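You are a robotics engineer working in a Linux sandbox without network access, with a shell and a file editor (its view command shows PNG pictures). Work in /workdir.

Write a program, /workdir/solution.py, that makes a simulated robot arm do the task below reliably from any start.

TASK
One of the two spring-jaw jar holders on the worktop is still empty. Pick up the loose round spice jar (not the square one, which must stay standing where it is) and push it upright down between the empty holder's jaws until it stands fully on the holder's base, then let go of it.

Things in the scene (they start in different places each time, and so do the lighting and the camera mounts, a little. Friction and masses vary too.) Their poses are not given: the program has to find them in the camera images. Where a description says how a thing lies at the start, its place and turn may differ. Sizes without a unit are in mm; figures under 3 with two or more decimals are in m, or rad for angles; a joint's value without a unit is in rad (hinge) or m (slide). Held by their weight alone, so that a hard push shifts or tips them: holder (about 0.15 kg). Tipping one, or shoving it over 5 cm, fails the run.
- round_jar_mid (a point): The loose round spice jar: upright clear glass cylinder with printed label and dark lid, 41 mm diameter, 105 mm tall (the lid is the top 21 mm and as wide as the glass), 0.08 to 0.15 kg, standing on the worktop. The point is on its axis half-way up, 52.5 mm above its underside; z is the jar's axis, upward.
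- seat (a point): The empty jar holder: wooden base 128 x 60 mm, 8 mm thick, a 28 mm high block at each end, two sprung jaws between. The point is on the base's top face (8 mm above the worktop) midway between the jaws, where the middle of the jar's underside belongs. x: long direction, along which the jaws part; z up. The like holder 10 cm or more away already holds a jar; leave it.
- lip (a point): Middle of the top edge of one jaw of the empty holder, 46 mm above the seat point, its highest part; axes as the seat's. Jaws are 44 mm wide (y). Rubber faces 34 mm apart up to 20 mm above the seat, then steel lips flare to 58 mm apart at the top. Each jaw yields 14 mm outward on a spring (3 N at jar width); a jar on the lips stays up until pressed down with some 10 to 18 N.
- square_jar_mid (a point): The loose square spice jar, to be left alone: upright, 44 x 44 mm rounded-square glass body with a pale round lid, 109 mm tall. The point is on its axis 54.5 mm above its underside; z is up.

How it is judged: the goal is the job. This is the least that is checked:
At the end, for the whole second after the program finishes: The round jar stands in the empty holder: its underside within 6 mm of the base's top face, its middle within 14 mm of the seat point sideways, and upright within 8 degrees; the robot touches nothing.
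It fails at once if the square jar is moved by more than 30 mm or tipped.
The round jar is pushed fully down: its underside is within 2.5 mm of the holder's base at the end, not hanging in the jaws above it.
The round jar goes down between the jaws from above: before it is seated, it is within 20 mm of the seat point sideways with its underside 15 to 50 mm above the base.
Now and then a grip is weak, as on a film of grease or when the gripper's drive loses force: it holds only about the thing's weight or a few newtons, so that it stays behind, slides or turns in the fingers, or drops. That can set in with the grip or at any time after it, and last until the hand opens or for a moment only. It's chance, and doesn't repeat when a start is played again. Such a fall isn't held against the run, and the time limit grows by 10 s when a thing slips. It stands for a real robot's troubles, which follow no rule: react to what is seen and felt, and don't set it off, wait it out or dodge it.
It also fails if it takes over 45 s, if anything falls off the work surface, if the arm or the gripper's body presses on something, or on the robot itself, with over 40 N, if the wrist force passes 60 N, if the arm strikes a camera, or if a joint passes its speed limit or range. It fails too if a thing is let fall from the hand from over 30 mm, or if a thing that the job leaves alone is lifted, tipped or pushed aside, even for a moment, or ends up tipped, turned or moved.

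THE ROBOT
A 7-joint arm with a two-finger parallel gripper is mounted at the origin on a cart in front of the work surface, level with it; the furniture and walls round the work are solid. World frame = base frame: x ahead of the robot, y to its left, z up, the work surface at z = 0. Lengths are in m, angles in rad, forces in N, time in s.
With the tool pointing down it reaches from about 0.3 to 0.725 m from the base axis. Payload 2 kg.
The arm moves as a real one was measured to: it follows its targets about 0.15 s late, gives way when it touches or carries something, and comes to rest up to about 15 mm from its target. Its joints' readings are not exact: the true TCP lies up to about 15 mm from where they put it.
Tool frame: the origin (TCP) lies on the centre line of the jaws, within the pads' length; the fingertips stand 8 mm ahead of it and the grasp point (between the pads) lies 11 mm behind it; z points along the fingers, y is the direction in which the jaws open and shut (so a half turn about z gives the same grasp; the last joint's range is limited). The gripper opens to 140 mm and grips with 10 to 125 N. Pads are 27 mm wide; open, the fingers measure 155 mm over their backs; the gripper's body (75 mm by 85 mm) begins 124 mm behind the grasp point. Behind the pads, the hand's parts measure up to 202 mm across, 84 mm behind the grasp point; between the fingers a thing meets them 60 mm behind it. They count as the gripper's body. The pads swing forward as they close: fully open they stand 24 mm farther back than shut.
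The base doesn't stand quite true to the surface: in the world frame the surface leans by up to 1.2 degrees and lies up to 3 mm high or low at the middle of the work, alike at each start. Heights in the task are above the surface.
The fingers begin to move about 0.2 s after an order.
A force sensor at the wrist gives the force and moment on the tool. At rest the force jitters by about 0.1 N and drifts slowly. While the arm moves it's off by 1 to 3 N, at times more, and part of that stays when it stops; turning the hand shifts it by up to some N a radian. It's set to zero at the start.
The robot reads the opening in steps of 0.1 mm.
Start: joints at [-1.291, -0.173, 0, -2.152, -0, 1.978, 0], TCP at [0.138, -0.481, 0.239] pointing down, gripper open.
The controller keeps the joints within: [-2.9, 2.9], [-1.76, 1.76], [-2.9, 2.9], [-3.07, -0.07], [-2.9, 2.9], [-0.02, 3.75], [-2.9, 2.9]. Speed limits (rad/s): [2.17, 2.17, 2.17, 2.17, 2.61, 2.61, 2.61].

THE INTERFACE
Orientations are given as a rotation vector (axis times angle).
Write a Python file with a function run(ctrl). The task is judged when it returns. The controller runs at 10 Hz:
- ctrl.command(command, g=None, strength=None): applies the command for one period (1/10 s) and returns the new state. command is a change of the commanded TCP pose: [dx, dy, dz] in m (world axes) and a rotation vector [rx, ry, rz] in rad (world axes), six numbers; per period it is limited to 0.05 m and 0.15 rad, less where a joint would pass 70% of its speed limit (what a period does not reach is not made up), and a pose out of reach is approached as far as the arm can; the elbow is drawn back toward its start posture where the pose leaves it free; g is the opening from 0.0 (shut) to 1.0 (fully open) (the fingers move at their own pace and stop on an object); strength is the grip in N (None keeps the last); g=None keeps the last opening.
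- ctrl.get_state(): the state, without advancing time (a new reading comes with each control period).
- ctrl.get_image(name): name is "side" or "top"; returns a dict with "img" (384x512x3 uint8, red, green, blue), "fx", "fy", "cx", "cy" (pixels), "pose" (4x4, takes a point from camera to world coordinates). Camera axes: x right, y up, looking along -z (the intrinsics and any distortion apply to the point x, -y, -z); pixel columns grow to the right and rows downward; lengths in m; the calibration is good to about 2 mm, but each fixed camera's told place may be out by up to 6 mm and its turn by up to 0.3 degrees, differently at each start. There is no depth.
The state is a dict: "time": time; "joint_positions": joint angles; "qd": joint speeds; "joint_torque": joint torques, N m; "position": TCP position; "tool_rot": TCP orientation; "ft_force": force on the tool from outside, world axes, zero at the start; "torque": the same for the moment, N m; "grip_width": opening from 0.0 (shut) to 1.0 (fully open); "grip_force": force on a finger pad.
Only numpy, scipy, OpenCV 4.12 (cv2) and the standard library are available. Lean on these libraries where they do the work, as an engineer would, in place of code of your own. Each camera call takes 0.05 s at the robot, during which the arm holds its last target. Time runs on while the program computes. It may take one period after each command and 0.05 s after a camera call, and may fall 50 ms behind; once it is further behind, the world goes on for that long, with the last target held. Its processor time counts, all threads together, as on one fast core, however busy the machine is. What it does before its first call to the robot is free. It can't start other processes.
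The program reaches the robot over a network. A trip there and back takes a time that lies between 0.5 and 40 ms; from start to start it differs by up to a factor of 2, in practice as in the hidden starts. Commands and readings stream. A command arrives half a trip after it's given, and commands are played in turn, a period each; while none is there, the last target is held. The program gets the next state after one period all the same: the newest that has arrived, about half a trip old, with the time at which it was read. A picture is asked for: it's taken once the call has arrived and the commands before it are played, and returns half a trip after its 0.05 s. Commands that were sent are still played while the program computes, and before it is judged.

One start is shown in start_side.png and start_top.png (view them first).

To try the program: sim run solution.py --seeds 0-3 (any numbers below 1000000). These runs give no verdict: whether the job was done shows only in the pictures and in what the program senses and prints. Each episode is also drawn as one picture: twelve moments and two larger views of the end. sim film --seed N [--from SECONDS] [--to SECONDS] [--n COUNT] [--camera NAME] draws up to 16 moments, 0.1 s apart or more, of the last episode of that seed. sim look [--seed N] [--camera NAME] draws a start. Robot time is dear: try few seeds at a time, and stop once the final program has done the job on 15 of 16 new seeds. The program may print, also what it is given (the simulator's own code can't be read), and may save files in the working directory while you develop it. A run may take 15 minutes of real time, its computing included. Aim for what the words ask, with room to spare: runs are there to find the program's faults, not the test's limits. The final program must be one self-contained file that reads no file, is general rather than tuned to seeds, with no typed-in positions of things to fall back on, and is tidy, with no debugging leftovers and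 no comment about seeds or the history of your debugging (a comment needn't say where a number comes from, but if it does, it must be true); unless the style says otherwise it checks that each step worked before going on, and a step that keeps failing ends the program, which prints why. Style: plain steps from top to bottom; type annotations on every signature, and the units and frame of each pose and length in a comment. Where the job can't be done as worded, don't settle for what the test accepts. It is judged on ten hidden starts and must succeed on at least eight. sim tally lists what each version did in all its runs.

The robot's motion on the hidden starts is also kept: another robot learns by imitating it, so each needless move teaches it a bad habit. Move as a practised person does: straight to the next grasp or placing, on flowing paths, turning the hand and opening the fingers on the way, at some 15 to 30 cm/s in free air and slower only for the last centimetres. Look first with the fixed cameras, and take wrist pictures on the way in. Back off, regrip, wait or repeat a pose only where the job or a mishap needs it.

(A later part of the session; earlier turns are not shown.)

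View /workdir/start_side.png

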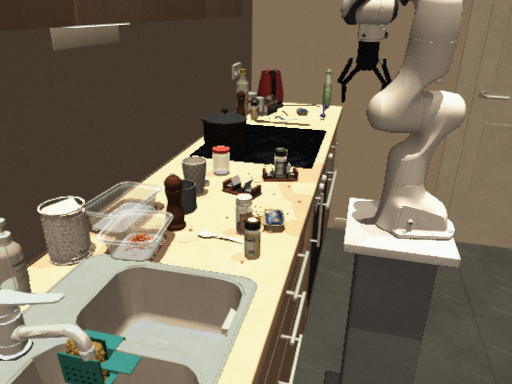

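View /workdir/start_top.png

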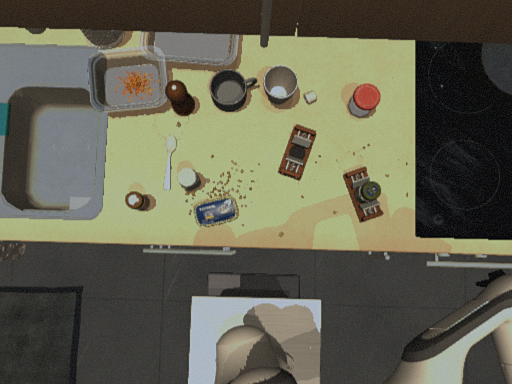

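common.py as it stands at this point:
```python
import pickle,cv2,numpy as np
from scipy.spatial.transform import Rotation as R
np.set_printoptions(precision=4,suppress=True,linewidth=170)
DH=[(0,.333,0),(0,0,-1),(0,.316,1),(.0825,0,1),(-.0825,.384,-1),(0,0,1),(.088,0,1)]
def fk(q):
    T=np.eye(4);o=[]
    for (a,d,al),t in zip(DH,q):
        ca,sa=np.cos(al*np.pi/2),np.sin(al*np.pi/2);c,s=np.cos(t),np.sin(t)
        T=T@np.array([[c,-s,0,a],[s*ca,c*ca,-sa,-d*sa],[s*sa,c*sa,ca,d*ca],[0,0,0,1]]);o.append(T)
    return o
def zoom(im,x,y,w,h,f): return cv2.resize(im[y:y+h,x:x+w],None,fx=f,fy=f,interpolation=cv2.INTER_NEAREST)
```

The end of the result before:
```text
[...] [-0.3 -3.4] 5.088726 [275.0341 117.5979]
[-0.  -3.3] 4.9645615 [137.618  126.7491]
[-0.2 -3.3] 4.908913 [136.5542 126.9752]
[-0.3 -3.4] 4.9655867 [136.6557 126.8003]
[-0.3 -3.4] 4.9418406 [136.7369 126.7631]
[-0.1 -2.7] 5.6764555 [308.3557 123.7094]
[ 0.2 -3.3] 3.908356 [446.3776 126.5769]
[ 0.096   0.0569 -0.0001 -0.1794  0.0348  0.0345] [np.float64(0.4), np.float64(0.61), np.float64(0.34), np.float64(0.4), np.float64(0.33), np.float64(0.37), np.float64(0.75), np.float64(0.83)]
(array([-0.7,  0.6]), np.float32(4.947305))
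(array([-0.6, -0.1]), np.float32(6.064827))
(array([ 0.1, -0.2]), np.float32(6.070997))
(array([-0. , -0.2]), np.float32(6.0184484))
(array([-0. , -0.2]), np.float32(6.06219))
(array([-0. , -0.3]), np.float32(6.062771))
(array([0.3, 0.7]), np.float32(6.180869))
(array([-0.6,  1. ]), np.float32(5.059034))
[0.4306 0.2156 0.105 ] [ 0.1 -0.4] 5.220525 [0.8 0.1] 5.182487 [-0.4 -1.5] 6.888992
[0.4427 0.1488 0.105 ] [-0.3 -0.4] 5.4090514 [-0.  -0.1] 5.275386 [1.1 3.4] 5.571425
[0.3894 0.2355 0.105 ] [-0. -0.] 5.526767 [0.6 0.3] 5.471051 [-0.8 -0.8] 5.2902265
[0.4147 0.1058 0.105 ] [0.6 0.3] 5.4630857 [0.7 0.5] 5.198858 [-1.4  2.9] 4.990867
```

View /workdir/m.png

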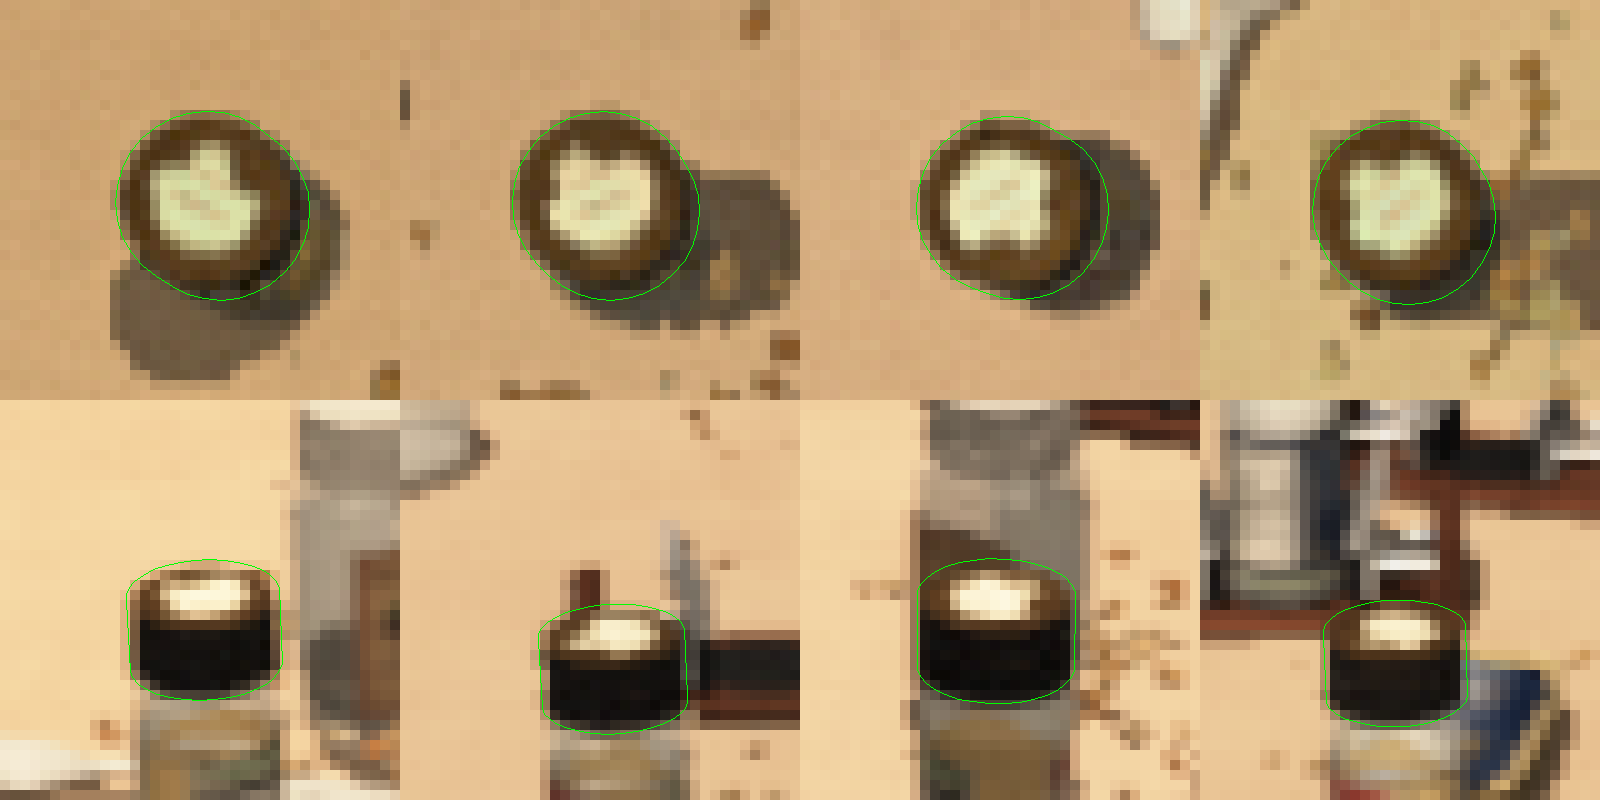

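```bash
cd /workdir; cat > proto_body.py <<'E'
DH=[(0,.333,0),(0,0,-1),(0,.316,1),(.0825,0,1),(-.0825,.384,-1),(0,0,1),(.088,0,1)]
def frames(q):
    T=np.eye(4);o=[]
    for (a,d,al),t in zip(DH,q):
        ca,sa=1-abs(al),al;c,s=np.cos(t),np.sin(t)
        T=T@np.array([[c,-s,0,a],[s*ca,c*ca,-sa,-d*sa],[s*sa,c*sa,ca,d*ca],[0,0,0,1]]);o.append(T)
    tool=T.copy();tool[:3,3]+=.3429*T[:3,2]
    return o[5],tool
def place(T,p): return p@T[:3,:3].T+T[:3,3]
CAPC=np.array([.090,.068,0]);CAP=Rotation.from_euler('z',-.18).apply(ring(.0342)[:,[0,2,1]])+CAPC
LID=np.r_[ring(.0197)-[0,0,.001],ring(.0197)-[0,0,.020]]
def fingers(w):
    tip=.008-.1*(1-np.sqrt(1-(w/.2-.049)**2))
    return [box((-.0135,.0135),(s*w/2,s*(w/2+.0075)),(tip-.06,tip)) for s in(-1,1)],np.array([0,0,tip])
class Est:
    def __init__(s,top,side,lid,seat):
        s.cam={'top':top,'side':side}
        s.x=np.r_[np.zeros(19),lid[:2],seat[:2],0,0,0]
        s.P=np.diag(np.r_[[.007]*7,([.003]*3+[.0025]*3)*2,[.05]*4,.002,.01,.01]**2)
    def ground(s,x,xy): return np.r_[xy,x[23]+x[24:26]@(xy-[.45,0])]
    def jar(s,x): return s.ground(x,x[19:21])
    def seat(s,x): return s.ground(x,x[21:23])+[0,0,.008]
    def pix(s,x,name,pt): return s.cam[name].project(pt(x),x[7:13] if name=='top' else x[13:19])
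    def update(s,name,pt,z,sig):
        h=s.pix(s.x,name,pt);H=np.stack([(s.pix(s.x+d,name,pt)-h)/1e-5 for d in np.eye(26)*1e-5],1)
        S=H@s.P@H.T+np.eye(2)*sig**2;r=z-h;m=r@np.linalg.solve(S,r)
        if m<16:
            K=s.P@H.T@np.linalg.inv(S);s.x=s.x+K@r;s.P=s.P-K@S@K.T
        return np.round(r,1),round(m,1)
    def see(s,pic,name,pt,solids,reach,sig):
        p=pt(s.x);d=s.pix(s.x,name,pt)-pic.project(p)
        pic.centre=pic.centre+d;sh,v=match_outline(pic,solids,reach);z=pic.project(p)+sh;pic.centre=pic.centre-d
        return name,round(float(v),1),s.update(name,pt,z,sig)
def plan(points,speeds,blend=.06,acc=.6):
    P=[np.array(p,float) for p in points];pts=[P[0]];v=[speeds[0]];u=np.linspace(0,1,30)[1:,None]
    for i in range(1,len(P)):
        a,b=P[i-1],P[i]
        if i==len(P)-1: pts+=list(pts[-1]+(b-pts[-1])*u);v+=[speeds[i-1]]*29;break
        c=P[i+1];la,lc=np.linalg.norm(b-a),np.linalg.norm(c-b);r=blend[i-1]
        e=b+(a-b)*min(r/la,.49);f=b+(c-b)*min(r/lc,.49)
        pts+=list(pts[-1]+(e-pts[-1])*u)+list((1-u)**2*e+2*u*(1-u)*b+u*u*f);v+=[speeds[i-1]]*29+list(np.linspace(speeds[i-1],speeds[i],29))
    pts=np.array(pts);ds=np.linalg.norm(np.diff(pts,axis=0),axis=1);v=np.array(v);v[0]=v[-1]=0
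    for i in range(1,len(v)): v[i]=min(v[i],np.sqrt(v[i-1]**2+2*acc*ds[i-1]))
    for i in range(len(v)-2,-1,-1): v[i]=min(v[i],np.sqrt(v[i+1]**2+2*acc*ds[i]))
    t=np.r_[0,np.cumsum(2*ds/(v[1:]+v[:-1]))];n=int(np.ceil(t[-1]*10))
    return np.stack([np.interp(np.linspace(0,t[-1],n+1)[1:],t,c) for c in pts.T],1)
def down(yaw):
    y=np.array([np.cos(yaw),np.sin(yaw),0]);z=np.array([0,0,-1.]);return Rotation.from_matrix(np.c_[np.cross(y,z),y,z])
class Arm:
    def __init__(s,ctrl):
        s.c=ctrl;s.s=ctrl.get_state();s.sent=np.array(s.s['position']);s.sr=Rotation.from_rotvec(s.s['tool_rot'])
        s.hist=[s.sent.copy()]*3;s.rot=s.sr;s.trim=np.zeros(3);s.rtrim=np.zeros(3)
    def step(s,p,rot=None,g=None,axes=np.ones(3)):
        if rot is not None: s.rot=rot
        c=p+s.trim;r=Rotation.from_rotvec(s.rtrim)*s.rot
        s.prev=s.s;s.s=s.c.command(np.r_[c-s.sent,(r*s.sr.inv()).as_rotvec()],g=g,strength=60);s.sent,s.sr=c,r
        s.hist=s.hist[1:]+[p];v=(s.hist[2]-s.hist[0])/.2
        e=(s.hist[0]+s.hist[1])/2-s.s['position'];e=e-v*(e@v)/(v@v+.05**2)
        s.trim=np.clip(s.trim+.3*e*axes,-.02,.02)
        s.rtrim=np.clip(s.rtrim+.15*(s.rot*Rotation.from_rotvec(s.s['tool_rot']).inv()).as_rotvec()*[1,1,0],-.03,.03)
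        if hasattr(s.c,'note'): s.c.note(ref=p.copy(),trim=s.trim.copy())
    def qshot(s):
        from scipy.interpolate import CubicHermiteSpline as C
        a,b=s.prev,s.s
        return C([a['time'],b['time']],[a['joint_positions'],b['joint_positions']],[a['qd'],b['qd']])(b['time']-.125)
def run(ctrl):
    np.set_printoptions(precision=4,suppress=True,linewidth=150)
    top=Picture(ctrl.get_image('top'));side=Picture(ctrl.get_image('side'))
    _,seat,yaw,*_=find_holders(top)[0]
    lid=top.locate(np.array(find_lid(top)[0][1],float),.105)
    E=Est(top,side,lid,seat);lp=lambda x:E.jar(x)+[0,0,.105]
    E.update('top',E.seat,top.project(seat),.3)
    print(E.see(top,'top',lp,[LID+lp(E.x)],2,.3),E.see(side,'side',lp,[LID+lp(E.x)],9,.4))
    A=Arm(ctrl)
    def look(pic,name):
        q=A.qshot();w6,tl=frames(q+E.x[:7])
        if name=='top': r=E.see(pic,name,lambda x:place(frames(q+x[:7])[0],CAPC),[place(w6,CAP)],14,1.)
        else:
            B,tip=fingers(A.s['grip_width']*.14);r=E.see(pic,name,lambda x:place(frames(q+x[:7])[1],tip),[place(tl,b) for b in B],7,.5)
        print(round(A.s['time'],2),r,bias()*1e3)
    def bias():
        q=np.array(A.s['joint_positions']);return (frames(q+E.x[:7])[1]-frames(q)[1])[:3,3]
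    def follow(path,goal,rot,g=None,shots={},use=True):
        d=np.zeros(3);r0=A.rot;rv=(rot*r0.inv()).as_rotvec()
        for i,p in enumerate(path):
            name=shots.get(i);im=ctrl.get_image(name) if name else None
            d+=np.clip(.5*(goal()-bias()-path[-1]-d),-.005,.005)
            A.step(p+d,Rotation.from_rotvec(rv*min(1,(i+1)/(.7*len(path))))*r0,g)
            if name and (use or name=='top'): look(Picture(im),name)
    ray=lid-side.pose[:3,3];rot=down(np.arctan2(ray[1],ray[0])-np.pi/2)
    goal=lambda:E.jar(E.x)+[0,0,.075]
    g=goal();p0=A.hist[-1];over=g+[0,0,.11]
    mid=(p0+over)/2;mid[:2]*=max(1,.40/np.hypot(*mid[:2]))
    path=plan([p0,mid,over,g+[0,0,.05],g],[.3,.3,.12,.06],[.3,.05,.01])
    k=lambda c:int(np.argmax(c))
    n=k(np.linalg.norm(path[:,:2]-g[:2],axis=1)<.001)
    follow(path,goal,rot,.61,{k(path[:,1]>-.2):'top',k(path[:,1]>-.02):'top',n-1:'top',n+1:'side',n+3:'side',len(path)-2:'side'})
    for i in range(6):
        A.step(goal()-bias())
        if i>0 and np.linalg.norm(A.hist[-1]-A.s['position'])<.002: break
    ctrl.get_image('side');A.step(A.hist[-1]);ctrl.get_image('top')
    for i in range(9): A.step(A.hist[-1],g=0.)
    ctrl.get_image('side')
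    qg=np.array(A.s['joint_positions'])
    def goal():
        T=frames(qg+E.x[:7])[1];o=T[:3,3]-E.jar(E.x);o-=T[:3,1]*(o@T[:3,1]);return E.seat(E.x)+o+[0,0,.055]
    g=goal()-bias();p0=A.hist[-1];H=p0[2]+.135
    path=plan([p0,np.r_[p0[:2],H+.02],np.r_[g[:2],H+.02],g],[.2,.3,.12],[.06,.05])
    n=k(np.linalg.norm(path[:,:2]-g[:2],axis=1)<.001)
    follow(path,goal,rot,None,{4:'side',8:'side',13:'side',n:'top',n+2:'side'},False)
    for i in range(3): A.step(goal()-bias())
    ctrl.get_image('side');A.step(A.hist[-1]);ctrl.get_image('top')
    f0=np.array(A.s['ft_force']);p=A.hist[-1].copy();zs=p[2]-.055
    for i in range(45):
        p=p-[0,0,.003];A.step(p,axes=np.array([1,1,0]))
        if (A.s['ft_force']-f0)[2]>25 or A.s['position'][2]<zs-.014: break
    print('stop',A.s['position'][2]-zs)
    ctrl.get_image('side')
    p1=np.r_[p[:2],A.s['position'][2]]
    for i in range(3): A.step(p+(p1-p)*(i+1)/3,axes=np.zeros(3),g=.55 if i==2 else None)
    for i in range(4): A.step(p1,axes=np.zeros(3))
    for p in plan([p1,p1+[0,0,.08]],[.2]): A.step(p)
    A.step(p);ctrl.get_image('side');A.step(p);ctrl.get_image('top')
    print(E.x,yaw)
E
cat > shim.py <<'E'

_run=run
def run(ctrl):
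    import pickle,time,os
    class W:
        def __init__(s): s.log=[]
        def command(s,c,g=None,strength=None):
            st=ctrl.command(c,g=g,strength=strength);s.log.append(('cmd',dict(st,c=np.array(c),g=g)));return st
        def get_state(s):
            st=ctrl.get_state();s.log.append(('state',st));return st
        def get_image(s,n):
            im=ctrl.get_image(n);s.log.append((n,im));return im
        def note(s,**k): s.log[-1][1].update(k)
    w=W()
    try: _run(w)
    finally:
        name=f'logs/{int(time.time()*1000)%10**8}.pkl';pickle.dump(w.log,open(name,'wb'));print('LOG',name)
E
mkdir -p logs; cat vis.py proto_body.py shim.py > dev.py; sim run dev.py --seeds 0-1
```

```text
seed 0: ran (14.76 s, 0.18 s of it while the program computed)
  peaks (forces smoothed over 0.04 s; joint_speed as a share of its limit): {'wrist_N': 27.36, 'joint_speed': 0.28}
  printed:
    ('top', 5.3, (array([-0.4, -0.6]), np.float64(0.0))) ('side', 5.5, (array([1.4, 3.2]), np.float64(3.3)))
    1.73 ('top', 5.2, (array([2.8, 3.1]), np.float64(1.0))) [-1.0949 -1.9995  0.5501]
    2.49 ('top', 6.0, (array([ 1.1, -0.6]), np.float64(0.5))) [-0.7164 -2.9797 -0.2677]
    3.14 ('top', 6.1, (array([-1.,  1.]), np.float64(0.8))) [ 0.9606 -2.8871  0.4116]
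    3.39 ('side', 5.1, (array([1.5, 5.7]), np.float64(14.0))) [-4.8069 -0.452  -7.0824]
    3.64 ('side', 6.4, (array([-0.2, -1.5]), np.float64(4.8))) [-4.7824 -1.1244 -6.2654]
    4.39 ('side', 6.1, (array([-0.4, -1.3]), np.float64(4.6))) [-5.2977 -2.0841 -5.6723]
    7.75 ('top', 5.8, (array([-6.7, -1.5]), np.float64(29.3))) [-4.4143 -0.0365 -6.3094]
    stop -0.002155816055309512
    [-0.0041  0.0071 -0.0007 -0.0068  0.0063 -0.0014  0.      0.0008  0.0015 -0.0026  0.0002  0.0009  0.0006  0.0014 -0.0007  0.0053 -0.0038 -0.0016
      0.0009  0.442   0.1504  0.4524 -0.0404  0.0011 -0.0002  0.004 ] 0.27751945991633886
    LOG logs/21369192.pkl
seed 1: ran (16.32 s, 0.16 s of it while the program computed)
  peaks (forces smoothed over 0.04 s; joint_speed as a share of its limit): {'wrist_N': 27.61, 'joint_speed': 0.28}
  printed:
    ('top', 5.3, (array([ 0.1, -0.5]), np.float64(0.0))) ('side', 7.1, (array([-0.4, -1.5]), np.float64(0.6)))
    1.71 ('top', 5.2, (array([0., 6.]), np.float64(3.6))) [-1.6254 -2.1029  0.7588]
    2.46 ('top', 6.0, (array([0.9, 0.4]), np.float64(0.3))) [-1.1974 -3.1427 -0.111 ]
    3.32 ('top', 6.1, (array([-0.3,  2. ]), np.float64(1.4))) [ 0.1202 -3.2613 -0.2619]
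    3.57 ('side', 6.5, (array([1.8, 2.6]), np.float64(2.6))) [-4.0108 -2.9438 -4.2608]
    3.82 ('side', 6.5, (array([0.2, 0. ]), np.float64(0.1))) [-4.4274 -3.0424 -4.3756]
    4.57 ('side', 5.9, (array([-0.1,  0.6]), np.float64(0.9))) [-4.7881 -3.0106 -4.627 ]
    9.03 ('top', 5.0, (array([-6.7, -1.4]), np.float64(20.0))) [-4.3001  1.817  -5.3166]
    stop -0.006832318178642882
    [-0.0002  0.0027 -0.0028 -0.0085  0.0026 -0.001   0.      0.0047 -0.0008 -0.0005 -0.001  -0.0019  0.0004  0.0023  0.0005  0.0003 -0.0001 -0.0008
      0.0017  0.4374  0.2129  0.4276 -0.3045  0.0012 -0.0006  0.0066] -0.14240572972372756
    LOG logs/21378823.pkl
seed 0 drawn, picture: /workdir/pics/film_7_0.png
seed 1 drawn, picture: /workdir/pics/film_7_1.png
2 run
```

View /workdir/pics/film_7_0.png

```bash
cd /workdir; cat > show.py <<'E'
from common import *
import sys
L=pickle.load(open(sys.argv[1],'rb'));t0=float(sys.argv[2]) if len(sys.argv)>2 else 0;t1=float(sys.argv[3]) if len(sys.argv)>3 else 99
np.set_printoptions(precision=1,suppress=True,linewidth=200,floatmode='fixed');t=0;ims=[]
for k,s in L:
    if k=='cmd':
        t=s['time']
        if t0<=t<=t1: print(f"{t:.2f}",s['position']*1e3,(s['position']-s.get('ref',0))*1e3,s.get('trim',np.zeros(3))*1e3,'F',s['ft_force'],'M',s['torque']*10,f"w{s['grip_width']*140:.1f} f{s['grip_force']:.0f}")
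    elif k!='state' and t0<=t<=t1:
        print(k)
        if k=='side':
            im=zoom((255*(s['img']/255)**.7).astype(np.uint8),180,100,150,170,3).copy();cv2.putText(im,f'{t:.1f}',(5,25),0,.8,(0,255,0),2);ims.append(im)
while len(ims)%4: ims.append(ims[0]*0)
if ims: cv2.imwrite('m.png',np.vstack([np.hstack(ims[i:i+4]) for i in range(0,len(ims),4)])[...,::-1])
E
python3 show.py logs/21369192.pkl
```

View /workdir/m.png

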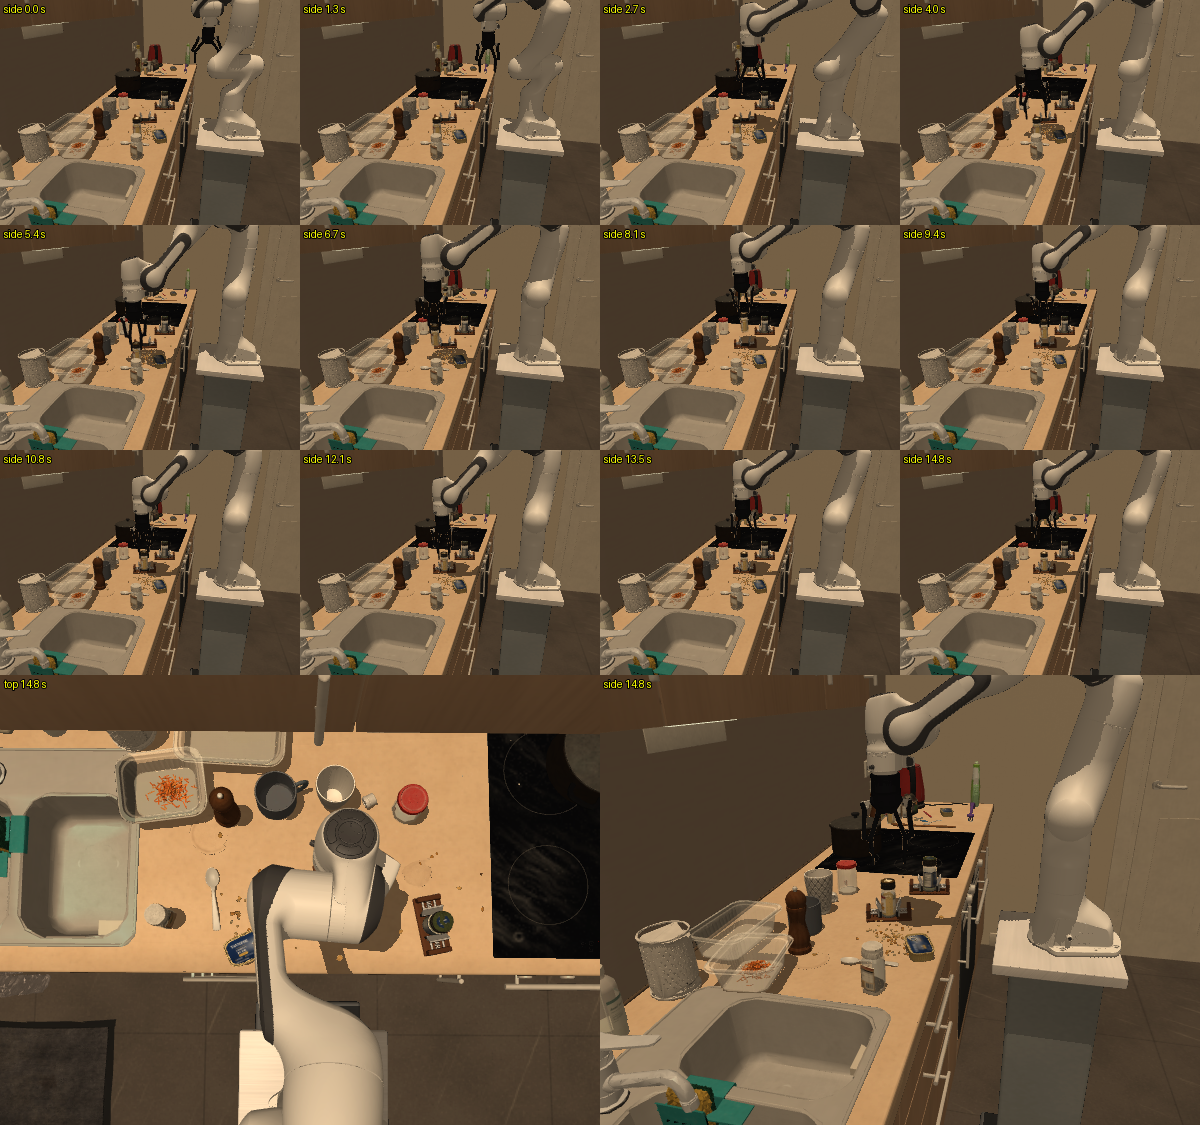

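```text
top
side
0.38 [ 137.9 -479.9  238.8] [-2.6 -3.4  0.3] [-0.0 -0.0 -0.0] F [ 0.0 -0.1 -0.1] M [-0.1  0.0 -0.0] w139.9 f0
0.48 [ 138.5 -479.4  238.4] [-6.6 -9.1  0.6] [0.1 0.2 0.1] F [-0.4 -0.5 -0.1] M [-0.4  0.5 -0.1] w139.9 f0
0.58 [ 141.6 -476.9  236.8] [-12.4 -18.5   0.1] [-0.1  0.5  0.6] F [-2.2 -0.5 -0.9] M [-1.3  1.0  0.1] w117.6 f0
0.68 [ 148.7 -469.9  234.1] [-17.7 -28.3  -0.9] [-0.6  1.2  1.6] F [-2.5 -0.8 -0.1] M [-1.7  1.0  0.0] w92.6 f0
0.78 [ 160.4 -456.9  232.0] [-21.9 -36.7  -0.9] [-1.6  2.1  2.9] F [-2.3 -1.0 -0.0] M [-1.7  0.8  0.0] w85.4 f0
0.88 [ 176.6 -437.7  231.2] [-23.6 -41.5   0.7] [-2.9  3.2  3.8] F [-1.5 -1.7 -0.9] M [-1.5  0.1 -0.1] w85.4 f0
0.98 [ 194.8 -413.5  231.2] [-23.1 -41.2   3.0] [-4.3  4.3  4.0] F [-1.0 -1.3 -1.3] M [-0.9 -0.7 -0.1] w85.4 f0
1.08 [ 212.4 -386.8  231.1] [-23.3 -38.4   5.2] [-5.4  5.0  3.5] F [-0.0  1.4  0.6] M [-0.4 -0.8  0.0] w85.4 f0
1.18 [ 228.3 -359.6  230.0] [-25.2 -35.3   6.5] [-5.6  5.1  2.6] F [ 0.5 -0.4  0.2] M [ 0.0 -0.6  0.1] w85.4 f0
1.28 [ 243.2 -332.7  227.7] [-27.2 -33.0   6.6] [-4.9  4.5  1.6] F [-1.5  0.3  0.4] M [-0.0 -0.3  0.0] w85.4 f0
1.38 [ 258.2 -306.3  224.6] [-28.4 -31.6   5.8] [-3.4  3.3  0.8] F [0.5 1.8 0.2] M [ 0.2 -0.4 -0.0] w85.4 f0
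1.48 [ 273.6 -280.3  221.1] [-28.4 -31.2   4.7] [-1.4  2.0  0.4] F [0.2 0.6 0.7] M [-0.1 -0.5 -0.0] w85.4 f0
1.58 [ 289.1 -254.6  217.8] [-27.4 -31.6   3.8] [0.7 0.8 0.3] F [-0.2  1.2  0.4] M [ 0.1 -0.5 -0.0] w85.4 f0
top
1.73 [ 310.6 -220.8  213.8] [-19.5 -24.3   2.2] [ 2.3 -0.2  0.3] F [ 1.6  2.2 -0.3] M [ 1.6 -1.8  0.1] w85.4 f0
1.83 [ 320.6 -204.2  212.1] [-23.3 -36.2   3.1] [ 3.6 -0.8  0.5] F [-1.1 -0.8 -0.0] M [-1.4  0.5 -0.0] w85.4 f0
1.93 [ 334.5 -181.3  209.7] [-21.7 -41.3   3.2] [ 4.3 -1.2  0.7] F [ 0.8 -1.0  0.6] M [-1.4  0.1 -0.0] w85.4 f0
2.03 [ 350.0 -152.7  206.9] [-17.2 -40.9   2.9] [ 4.5 -1.2  0.9] F [1.7 0.5 0.2] M [-0.1 -0.9  0.0] w85.4 f0
2.13 [ 363.4 -123.2  204.5] [-13.8 -39.8   2.8] [ 4.3 -1.2  1.0] F [-0.2  0.6  0.7] M [ 0.5 -1.2  0.1] w85.4 f0
2.23 [373.9 -94.9 202.3] [-12.3 -40.1   2.9] [ 4.1 -1.1  1.2] F [0.1 0.9 0.4] M [ 0.5 -0.9  0.1] w85.4 f0
2.33 [382.2 -67.5 200.0] [-12.1 -41.5   3.0] [ 4.1 -1.1  1.3] F [0.7 1.9 0.0] M [ 0.3 -0.9  0.0] w85.4 f0
top
2.49 [391.1 -28.8 196.7] [-10.7 -31.7   2.1] [ 4.7 -1.4  1.4] F [-0.8  1.7 -1.0] M [ 2.5 -0.7  0.0] w85.4 f0
2.59 [394.8 -12.5 196.0] [-14.6 -44.6   3.2] [ 5.5 -1.6  1.4] F [-1.5 -1.5 -0.2] M [-1.1  0.4 -0.1] w85.4 f0
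2.69 [401.0  10.5 195.9] [-15.9 -50.6   5.2] [ 6.3 -1.7  0.9] F [-1.1 -1.0 -0.3] M [-0.6  0.3 -0.1] w85.4 f0
2.79 [409.0  39.4 195.4] [-15.5 -50.7   6.9] [ 7.0 -1.9  0.0] F [ 0.4  0.5 -1.0] M [ 0.5  0.2 -0.1] w85.4 f0
2.89 [417.2  70.2 193.7] [-14.6 -48.4   7.9] [ 7.5 -2.1 -1.0] F [-0.3 -1.1  1.0] M [1.2 0.2 0.2] w85.4 f0
2.99 [425.0 100.7 190.8] [-12.6 -40.6  12.5] [ 8.1 -2.4 -1.9] F [-0.4 -0.9  0.6] M [ 1.8 -0.0  0.2] w85.4 f0
top
3.14 [433.9 135.0 181.8] [ -6.6 -18.5  17.0] [ 8.6 -2.9 -2.4] F [-0.1  2.4  0.5] M [ 3.2 -0.1  0.1] w85.4 f0
3.24 [437.7 143.5 172.3] [ -3.3 -11.9  20.9] [ 9.0 -2.0 -2.0] F [0.5 0.5 1.1] M [ 1.2 -0.7  0.1] w85.4 f0
side
3.39 [440.6 148.4 152.9] [-0.3 -6.9 13.6] [ 9.0 -0.1 -1.7] F [-0.5 -0.0 -0.2] M [ 0.4 -0.7 -0.0] w85.4 f0
3.49 [442.0 150.1 142.9] [-2.1 -2.6 10.3] [ 8.8  1.3 -1.7] F [-0.0  0.9 -0.9] M [ 0.2 -0.7 -0.0] w85.4 f0
side
3.64 [445.1 150.5 132.8] [-0.8 -0.9  6.0] [ 8.4  2.1 -1.6] F [-0.4 -0.1 -1.4] M [ 0.1 -1.0 -0.0] w85.4 f0
3.74 [446.9 150.4 128.8] [ 0.3 -0.9  7.8] [ 7.9  2.6 -1.6] F [-0.3 -0.3 -0.1] M [-0.1 -0.9  0.1] w85.4 f0
3.84 [447.9 150.9 124.7] [ 1.0 -0.4  9.3] [ 7.3  2.7 -1.7] F [0.3 0.1 0.4] M [ 0.0 -1.2 -0.0] w85.4 f0
3.94 [447.8 151.7 119.4] [0.6 0.5 9.6] [ 7.0  2.6 -1.9] F [-0.5  0.7 -0.7] M [ 0.3 -1.0 -0.0] w85.4 f0
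4.04 [447.2 152.2 113.4] [-0.2  0.9  9.4] [ 7.0  2.3 -2.0] F [-0.1  0.3  0.5] M [ 0.4 -0.7 -0.0] w85.4 f0
4.14 [446.8 152.1 107.3] [-0.7  0.8  9.3] [ 7.1  2.0 -2.0] F [-0.3 -0.8 -0.4] M [ 0.5 -0.8  0.0] w85.4 f0
4.24 [446.7 151.7 101.4] [-0.9  0.3  9.2] [ 7.3  1.9 -2.1] F [ 0.0 -0.3  0.6] M [ 0.3 -0.8 -0.0] w85.4 f0
side
4.39 [447.0 151.3  93.0] [-0.8 -0.2  6.8] [ 7.5  1.9 -1.8] F [-0.7  0.4 -0.5] M [ 0.3 -0.6  0.1] w85.4 f0
4.49 [447.5 151.3  88.9] [ 0.0 -0.6  6.1] [ 7.6  2.0 -1.8] F [-0.0  0.6 -0.3] M [ 0.3 -0.9  0.0] w85.4 f0
4.59 [447.8 151.6  85.0] [ 0.5 -1.0  2.6] [ 7.5  2.0 -1.9] F [ 0.3  0.1 -0.7] M [ 0.2 -0.8  0.1] w85.4 f0
4.69 [447.8 152.4  82.4] [ 0.4 -0.2  0.0] [ 7.4  2.0 -1.8] F [-0.5 -0.2 -0.2] M [ 0.3 -0.7  0.0] w85.4 f0
side
4.84 [448.2 153.3  82.0] [ 0.8  0.7 -0.4] [ 7.1  1.8 -1.7] F [-0.1  0.3  0.2] M [ 0.4 -0.8 -0.0] w85.4 f0
top
5.00 [448.3 153.4  82.3] [ 0.9  0.8 -0.1] [ 6.9  1.5 -1.7] F [-0.3  0.2 -0.1] M [ 0.4 -0.7  0.0] w85.4 f0
5.10 [448.4 153.3  82.4] [1.0 0.7 0.0] [ 6.6  1.3 -1.7] F [-0.3  0.1 -0.3] M [ 0.3 -0.7 -0.0] w85.4 f0
5.20 [448.4 153.1  82.4] [1.0 0.5 0.1] [ 6.3  1.1 -1.7] F [-0.4 -0.1 -0.4] M [ 0.3 -0.8  0.1] w63.1 f0
5.30 [448.2 152.9  82.3] [ 0.8  0.4 -0.1] [ 6.0  1.0 -1.7] F [-5.6 -1.7 25.7] M [-6.1 18.3  0.2] w38.8 f39
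5.40 [448.7 153.1  82.7] [1.3 0.5 0.4] [ 5.6  0.9 -1.8] F [-1.6  0.4  1.4] M [ 0.5 -0.1 -0.2] w37.9 f60
5.50 [448.7 153.1  82.7] [1.3 0.5 0.4] [ 5.2  0.7 -1.9] F [-0.1 -0.0  0.0] M [ 0.7 -2.0 -0.0] w37.9 f60
5.60 [448.6 153.1  82.7] [1.2 0.5 0.3] [ 4.9  0.6 -2.0] F [ 0.0 -0.1  0.5] M [ 0.9 -2.5 -0.0] w37.9 f60
5.70 [448.5 153.0  82.7] [1.1 0.5 0.3] [ 4.5  0.4 -2.1] F [0.1 0.3 0.7] M [ 0.9 -2.6  0.1] w37.9 f60
5.80 [448.4 153.0  82.7] [1.0 0.5 0.3] [ 4.2  0.3 -2.2] F [0.3 0.3 0.8] M [ 0.9 -2.9  0.0] w37.9 f60
side
5.95 [448.3 153.1  82.7] [ 0.9  0.5 -2.8] [ 3.9  0.2 -2.3] F [0.5 0.1 0.6] M [ 0.6 -2.7 -0.1] w37.9 f60
6.05 [448.3 153.1  82.8] [  0.9   0.5 -11.5] [ 3.7 -0.0 -2.1] F [-0.1 -0.1 -0.8] M [-0.0 -1.0  0.0] w37.9 f60
6.15 [448.8 153.3  83.5] [  1.4   0.7 -25.7] [ 3.2 -0.2 -1.8] F [-0.6  0.1 -2.4] M [ 0.2  0.5 -0.0] w37.9 f60
6.25 [453.1 154.2  90.0] [  5.7   1.5 -38.7] [ 1.5 -0.7 -1.6] F [-1.0 -0.1 -2.9] M [ 0.6 -0.5  0.1] w37.9 f60
side
6.40 [458.7 153.4 114.9] [ 11.3   0.8 -33.8] [-1.9 -0.9 -1.5] F [ 0.2  0.3 -1.6] M [ 0.8 -1.3  0.0] w37.9 f60
6.50 [458.1 151.7 132.4] [ 10.9  -0.9 -36.4] [-5.1 -0.7 -1.4] F [-1.4 -0.1 -2.3] M [ 0.7 -0.0  0.0] w37.9 f60
6.60 [455.8 149.6 151.6] [  8.8  -2.4 -37.3] [-7.6  0.3 -1.3] F [-0.6 -0.6 -2.0] M [0.8 0.0 0.0] w37.9 f60
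6.70 [452.9 147.9 172.6] [  5.8   1.4 -37.2] [-9.3  1.9 -1.0] F [ 1.8  0.3 -0.5] M [1.5 0.1 0.1] w37.9 f60
side
6.85 [448.8 142.9 203.1] [  0.9  11.9 -25.1] [-9.8  2.9 -0.5] F [1.1 0.8 1.3] M [ 2.3 -0.2  0.1] w37.9 f60
6.95 [446.4 134.3 216.7] [ -2.7  28.9 -20.4] [-9.5  3.7  0.6] F [-1.1  2.3 -0.4] M [3.8 0.8 0.0] w37.9 f60
7.05 [445.8 116.9 228.1] [-4.9 41.3 -9.8] [-8.6  3.9  1.9] F [-0.4  1.3  0.6] M [3.5 0.3 0.1] w37.9 f60
7.15 [446.8  90.9 234.6] [-5.5 45.3 -3.3] [-7.7  4.0  2.8] F [0.4 2.0 1.3] M [ 1.1 -0.1  0.1] w37.9 f60
7.25 [448.6  60.8 236.2] [-5.4 45.3 -1.7] [-6.9  4.0  3.3] F [-0.6  0.7 -2.0] M [-0.1 -0.7 -0.0] w37.9 f60
side
7.40 [450.8  19.2 236.3] [-5.0 31.7  1.7] [-6.0  4.2  3.6] F [-0.1 -1.8 -0.1] M [-3.5 -1.1 -0.0] w37.9 f60
7.50 [451.0   1.7 236.2] [-5.9 32.8 14.1] [-4.8  4.2  3.7] F [ 0.1  0.8 -0.2] M [ 0.3 -1.8  0.1] w37.9 f60
7.60 [448.3 -16.5 232.1] [-9.0 21.8 25.6] [-2.5  3.9  3.9] F [ 0.1 -0.3 -0.3] M [-1.5 -1.8  0.0] w37.9 f60
top
7.75 [444.1 -32.8 213.5] [-13.4   7.2  20.3] [1.4 3.3 4.2] F [-1.4 -1.5 -1.4] M [-2.8 -0.6  0.1] w37.9 f60
7.85 [445.7 -33.4 201.2] [-11.9   6.7  20.1] [4.9 1.6 4.2] F [ 0.4  0.4 -1.0] M [-0.1 -1.5  0.1] w37.9 f60
side
8.00 [450.4 -34.0 185.0] [-7.4  6.2 15.8] [ 7.1 -0.2  4.4] F [-0.8  0.1 -1.8] M [ 0.0 -1.3  0.0] w37.9 f60
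8.10 [453.6 -34.6 177.0] [-4.4  5.5 19.9] [ 8.3 -1.8  4.3] F [ 0.3  0.4 -0.3] M [-0.1 -1.6 -0.1] w37.9 f60
8.20 [456.4 -35.3 167.4] [-1.8  4.8 19.1] [ 8.7 -3.3  4.1] F [-0.7  0.6 -0.7] M [ 0.1 -1.5  0.0] w37.9 f60
8.30 [457.9 -36.2 156.4] [-0.4  3.9 11.2] [ 8.8 -4.4  3.6] F [ 0.6 -0.0 -1.8] M [ 0.4 -1.3 -0.0] w37.9 f60
8.40 [459.0 -37.7 148.6] [0.4 2.3 3.3] [ 8.5 -5.2  3.1] F [-0.2 -0.0 -1.8] M [ 0.3 -1.0  0.0] w37.9 f60
8.50 [460.3 -39.3 146.2] [1.6 0.6 1.0] [ 8.0 -5.4  2.8] F [ 0.3  0.4 -1.9] M [ 0.1 -1.2 -0.1] w37.9 f60
8.60 [461.6 -40.5 146.5] [ 2.8 -0.5  1.3] [ 7.1 -5.2  2.4] F [ 0.1 -0.2 -1.2] M [-0.0 -1.1 -0.0] w37.9 f60
side
8.76 [462.1 -41.1 146.3] [ 3.3 -1.2  1.1] [ 6.1 -4.9  2.1] F [ 0.2  0.4 -1.1] M [ 0.1 -0.9  0.0] w37.9 f60
top
8.91 [461.6 -41.1 145.3] [ 2.8 -1.1  3.0] [ 5.3 -4.5  2.1] F [-0.2 -0.1 -0.9] M [ 0.3 -0.9  0.0] w37.9 f60
9.01 [460.9 -41.0 143.7] [ 2.2 -1.1  4.5] [ 4.6 -4.2  2.1] F [ 0.0  0.1 -0.5] M [ 0.1 -1.0 -0.0] w37.9 f60
9.11 [459.6 -40.8 140.8] [ 0.9 -0.9  4.5] [ 4.4 -4.0  2.1] F [-0.5 -0.1 -1.2] M [ 0.1 -0.8  0.0] w37.9 f60
9.21 [458.3 -40.6 137.7] [-0.4 -0.7  4.4] [ 4.5 -3.8  2.1] F [-0.6 -0.6 -1.7] M [ 0.2 -0.7  0.0] w37.9 f60
9.31 [457.5 -40.2 134.9] [-1.3 -0.3  4.6] [ 4.9 -3.7  2.1] F [-0.1 -0.4 -1.4] M [ 0.2 -0.8 -0.1] w37.9 f60
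9.41 [457.0 -39.8 132.6] [-1.7  0.1  5.3] [ 5.4 -3.7  2.1] F [-0.4  0.2 -0.7] M [ 0.3 -0.7  0.0] w37.9 f60
9.51 [456.8 -39.5 130.5] [-2.0  0.5  6.2] [ 6.0 -3.8  2.1] F [-0.1  0.3 -1.5] M [ 0.3 -0.6  0.0] w37.9 f60
9.61 [456.7 -39.4 128.3] [-2.0  0.5  7.1] [ 6.6 -4.0  2.1] F [ 0.4 -0.2 -0.4] M [ 0.2 -0.4  0.0] w37.9 f60
9.71 [457.0 -39.5 125.7] [-1.7  0.4  7.4] [ 7.1 -4.1  2.1] F [-0.3  0.0 -1.5] M [ 0.2 -0.5 -0.0] w37.9 f60
9.81 [457.3 -39.8 122.6] [-1.5  0.1  7.3] [ 7.6 -4.1  2.1] F [-0.7 -0.3 -0.7] M [-0.4  1.4  0.0] w37.9 f60
9.91 [457.3 -40.1 119.4] [-1.5 -0.2  7.1] [ 8.0 -4.1  2.1] F [-1.0  0.1 -1.0] M [-0.4  1.6  0.0] w37.9 f60
10.01 [457.7 -40.4 116.3] [-1.1 -0.4  7.1] [ 8.3 -3.9  2.1] F [-1.1  0.3 -1.4] M [-0.4  1.5  0.0] w37.9 f60
10.11 [458.4 -40.4 113.7] [-0.4 -0.5  7.4] [ 8.5 -3.8  2.1] F [-0.8  0.1  1.2] M [-0.2  2.5  0.1] w37.9 f60
10.21 [459.1 -40.4 112.0] [ 0.4 -0.5  8.7] [ 8.3 -3.6  2.1] F [-1.2  0.2  1.5] M [-0.5  2.9  0.1] w37.9 f60
10.31 [459.6 -40.4 110.1] [ 0.8 -0.5  9.9] [ 8.1 -3.5  2.1] F [-1.0 -0.6  2.1] M [-0.8  3.1  0.1] w37.9 f60
10.41 [459.7 -40.5 107.8] [ 0.9 -0.6 10.6] [ 7.8 -3.3  2.1] F [-0.7  0.3  1.6] M [-0.2  2.2  0.2] w37.9 f60
10.51 [459.5 -40.4 104.7] [ 0.7 -0.5 10.4] [ 7.6 -3.2  2.1] F [-0.7 -0.2  2.5] M [-0.4  2.1  0.0] w37.9 f60
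10.61 [459.5 -40.4 101.5] [ 0.8 -0.5 10.2] [ 7.4 -3.0  2.1] F [-0.6 -0.6  2.3] M [-0.5  2.0 -0.1] w37.9 f60
10.71 [459.5 -40.3  98.6] [ 0.8 -0.4 10.3] [ 7.2 -2.9  2.1] F [-0.6 -0.4  2.8] M [-0.4  2.1 -0.1] w37.9 f60
10.81 [459.5 -40.3  95.8] [ 0.7 -0.4 10.6] [ 6.9 -2.8  2.1] F [-1.0 -0.5  2.7] M [-0.2  1.8  0.0] w37.9 f60
10.91 [459.4 -40.3  93.0] [ 0.6 -0.4 10.7] [ 6.8 -2.7  2.1] F [ 0.2 -0.3  2.4] M [-0.4  1.5  0.0] w37.9 f60
11.01 [459.3 -40.3  90.1] [ 0.6 -0.4 10.8] [ 6.6 -2.5  2.1] F [-0.5 -0.1  2.3] M [-0.2  1.2 -0.1] w37.9 f60
11.11 [459.6 -40.4  88.4] [ 0.8 -0.5 12.2] [ 6.3 -2.4  2.1] F [-3.0  0.5  9.5] M [ 2.8  8.2 -0.0] w37.9 f61
11.21 [459.6 -40.3  88.4] [ 0.8 -0.4 15.1] [ 6.1 -2.3  2.1] F [-2.9  0.2 10.2] M [ 0.5  9.0 -0.1] w37.9 f61
11.31 [459.5 -40.4  88.3] [ 0.7 -0.5 18.0] [ 5.9 -2.1  2.1] F [-3.7  0.2 13.4] M [ 1.2 11.2 -0.2] w37.9 f61
11.41 [459.5 -40.4  88.2] [ 0.7 -0.5 21.0] [ 5.7 -2.0  2.1] F [-4.3  0.0 17.1] M [ 1.5 14.1 -0.2] w37.9 f61
11.51 [459.5 -40.4  88.2] [ 0.7 -0.5 23.9] [ 5.4 -1.8  2.1] F [-5.1  0.4 20.3] M [ 1.5 17.1 -0.1] w37.9 f62
11.61 [459.4 -40.4  88.1] [ 0.7 -0.5 26.8] [ 5.3 -1.7  2.1] F [-6.2  0.4 24.0] M [ 1.8 20.2 -0.1] w37.9 f62
side
11.76 [459.4 -40.4  88.1] [ 0.6 -0.5 17.8] [ 5.3 -1.7  2.1] F [-6.6  0.7 26.7] M [ 1.9 22.5 -0.1] w37.9 f62
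11.86 [459.5 -40.4  88.2] [ 0.7 -0.5  9.1] [ 5.3 -1.7  2.1] F [-5.0  0.6 18.8] M [ 1.5 16.9 -0.2] w37.9 f62
11.96 [459.6 -40.4  88.4] [ 0.9 -0.5  0.3] [ 5.3 -1.7  2.1] F [-3.2  0.3 10.1] M [ 1.6 11.8 -0.1] w37.9 f61
12.06 [459.9 -40.3  88.6] [ 1.1 -0.4  0.5] [ 5.3 -1.7  2.1] F [-0.9  0.5  1.2] M [ 1.3  2.6 -0.1] w37.9 f60
12.16 [460.0 -40.3  88.6] [ 1.2 -0.4  0.5] [ 5.3 -1.7  2.1] F [-0.4  0.4 -0.1] M [ 0.5 -0.2 -0.1] w60.4 f0
12.26 [460.0 -40.6  88.7] [ 1.2 -0.6  0.5] [ 5.3 -1.7  2.1] F [ 0.0  0.4 -0.1] M [ 0.3 -0.7  0.0] w76.8 f0
12.36 [459.9 -40.8  88.7] [ 1.2 -0.9  0.5] [ 5.3 -1.7  2.1] F [-0.0  0.2 -0.4] M [ 0.3 -0.3  0.1] w77.0 f0
12.46 [460.0 -40.9  88.7] [ 1.2 -1.0 -2.1] [ 4.9 -1.4  1.9] F [-0.6  0.4 -0.2] M [ 0.4 -0.3  0.1] w77.0 f0
12.56 [460.9 -41.1  89.4] [ 2.2 -1.2 -8.8] [ 4.2 -1.0  1.9] F [-0.4  0.8 -0.4] M [0.4 0.1 0.0] w77.0 f0
12.66 [464.5 -41.4  92.2] [  5.7  -1.5 -18.7] [ 2.5 -0.6  2.1] F [ 0.0 -0.1 -0.4] M [ 0.3 -0.1  0.0] w77.0 f0
12.76 [468.5 -41.6  99.3] [  9.7  -1.6 -28.8] [-0.4 -0.1  2.2] F [-0.3  0.1 -0.9] M [ 0.3 -0.5  0.0] w77.0 f0
12.86 [470.1 -41.4 113.3] [ 11.3  -1.5 -32.1] [-3.8  0.4  2.4] F [-0.3 -0.1 -1.6] M [ 0.2 -0.5  0.0] w77.0 f0
12.96 [469.3 -41.2 132.5] [ 10.6  -1.2 -25.5] [-7.0  0.7  2.5] F [ 0.7 -0.2  1.2] M [ 0.2 -0.8  0.0] w77.0 f0
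13.06 [465.8 -40.7 151.1] [  7.0  -0.8 -14.4] [-9.1  0.9  2.6] F [0.3 0.3 1.5] M [ 0.3 -0.6  0.1] w77.0 f0
13.16 [460.6 -40.1 163.6] [ 1.9 -0.2 -4.5] [-9.6  1.0  2.3] F [0.2 0.1 1.8] M [ 0.3 -0.1  0.0] w77.0 f0
13.26 [456.3 -39.7 169.2] [-2.5  0.2  1.1] [-8.9  0.9  1.6] F [-0.5  0.4  0.7] M [ 0.2  0.4 -0.0] w77.0 f0
side
13.41 [453.6 -39.5 169.4] [-5.2  0.4  1.3] [-7.3  0.8  1.2] F [-0.2  0.1 -0.4] M [ 0.3 -0.2  0.0] w77.0 f0
top
```

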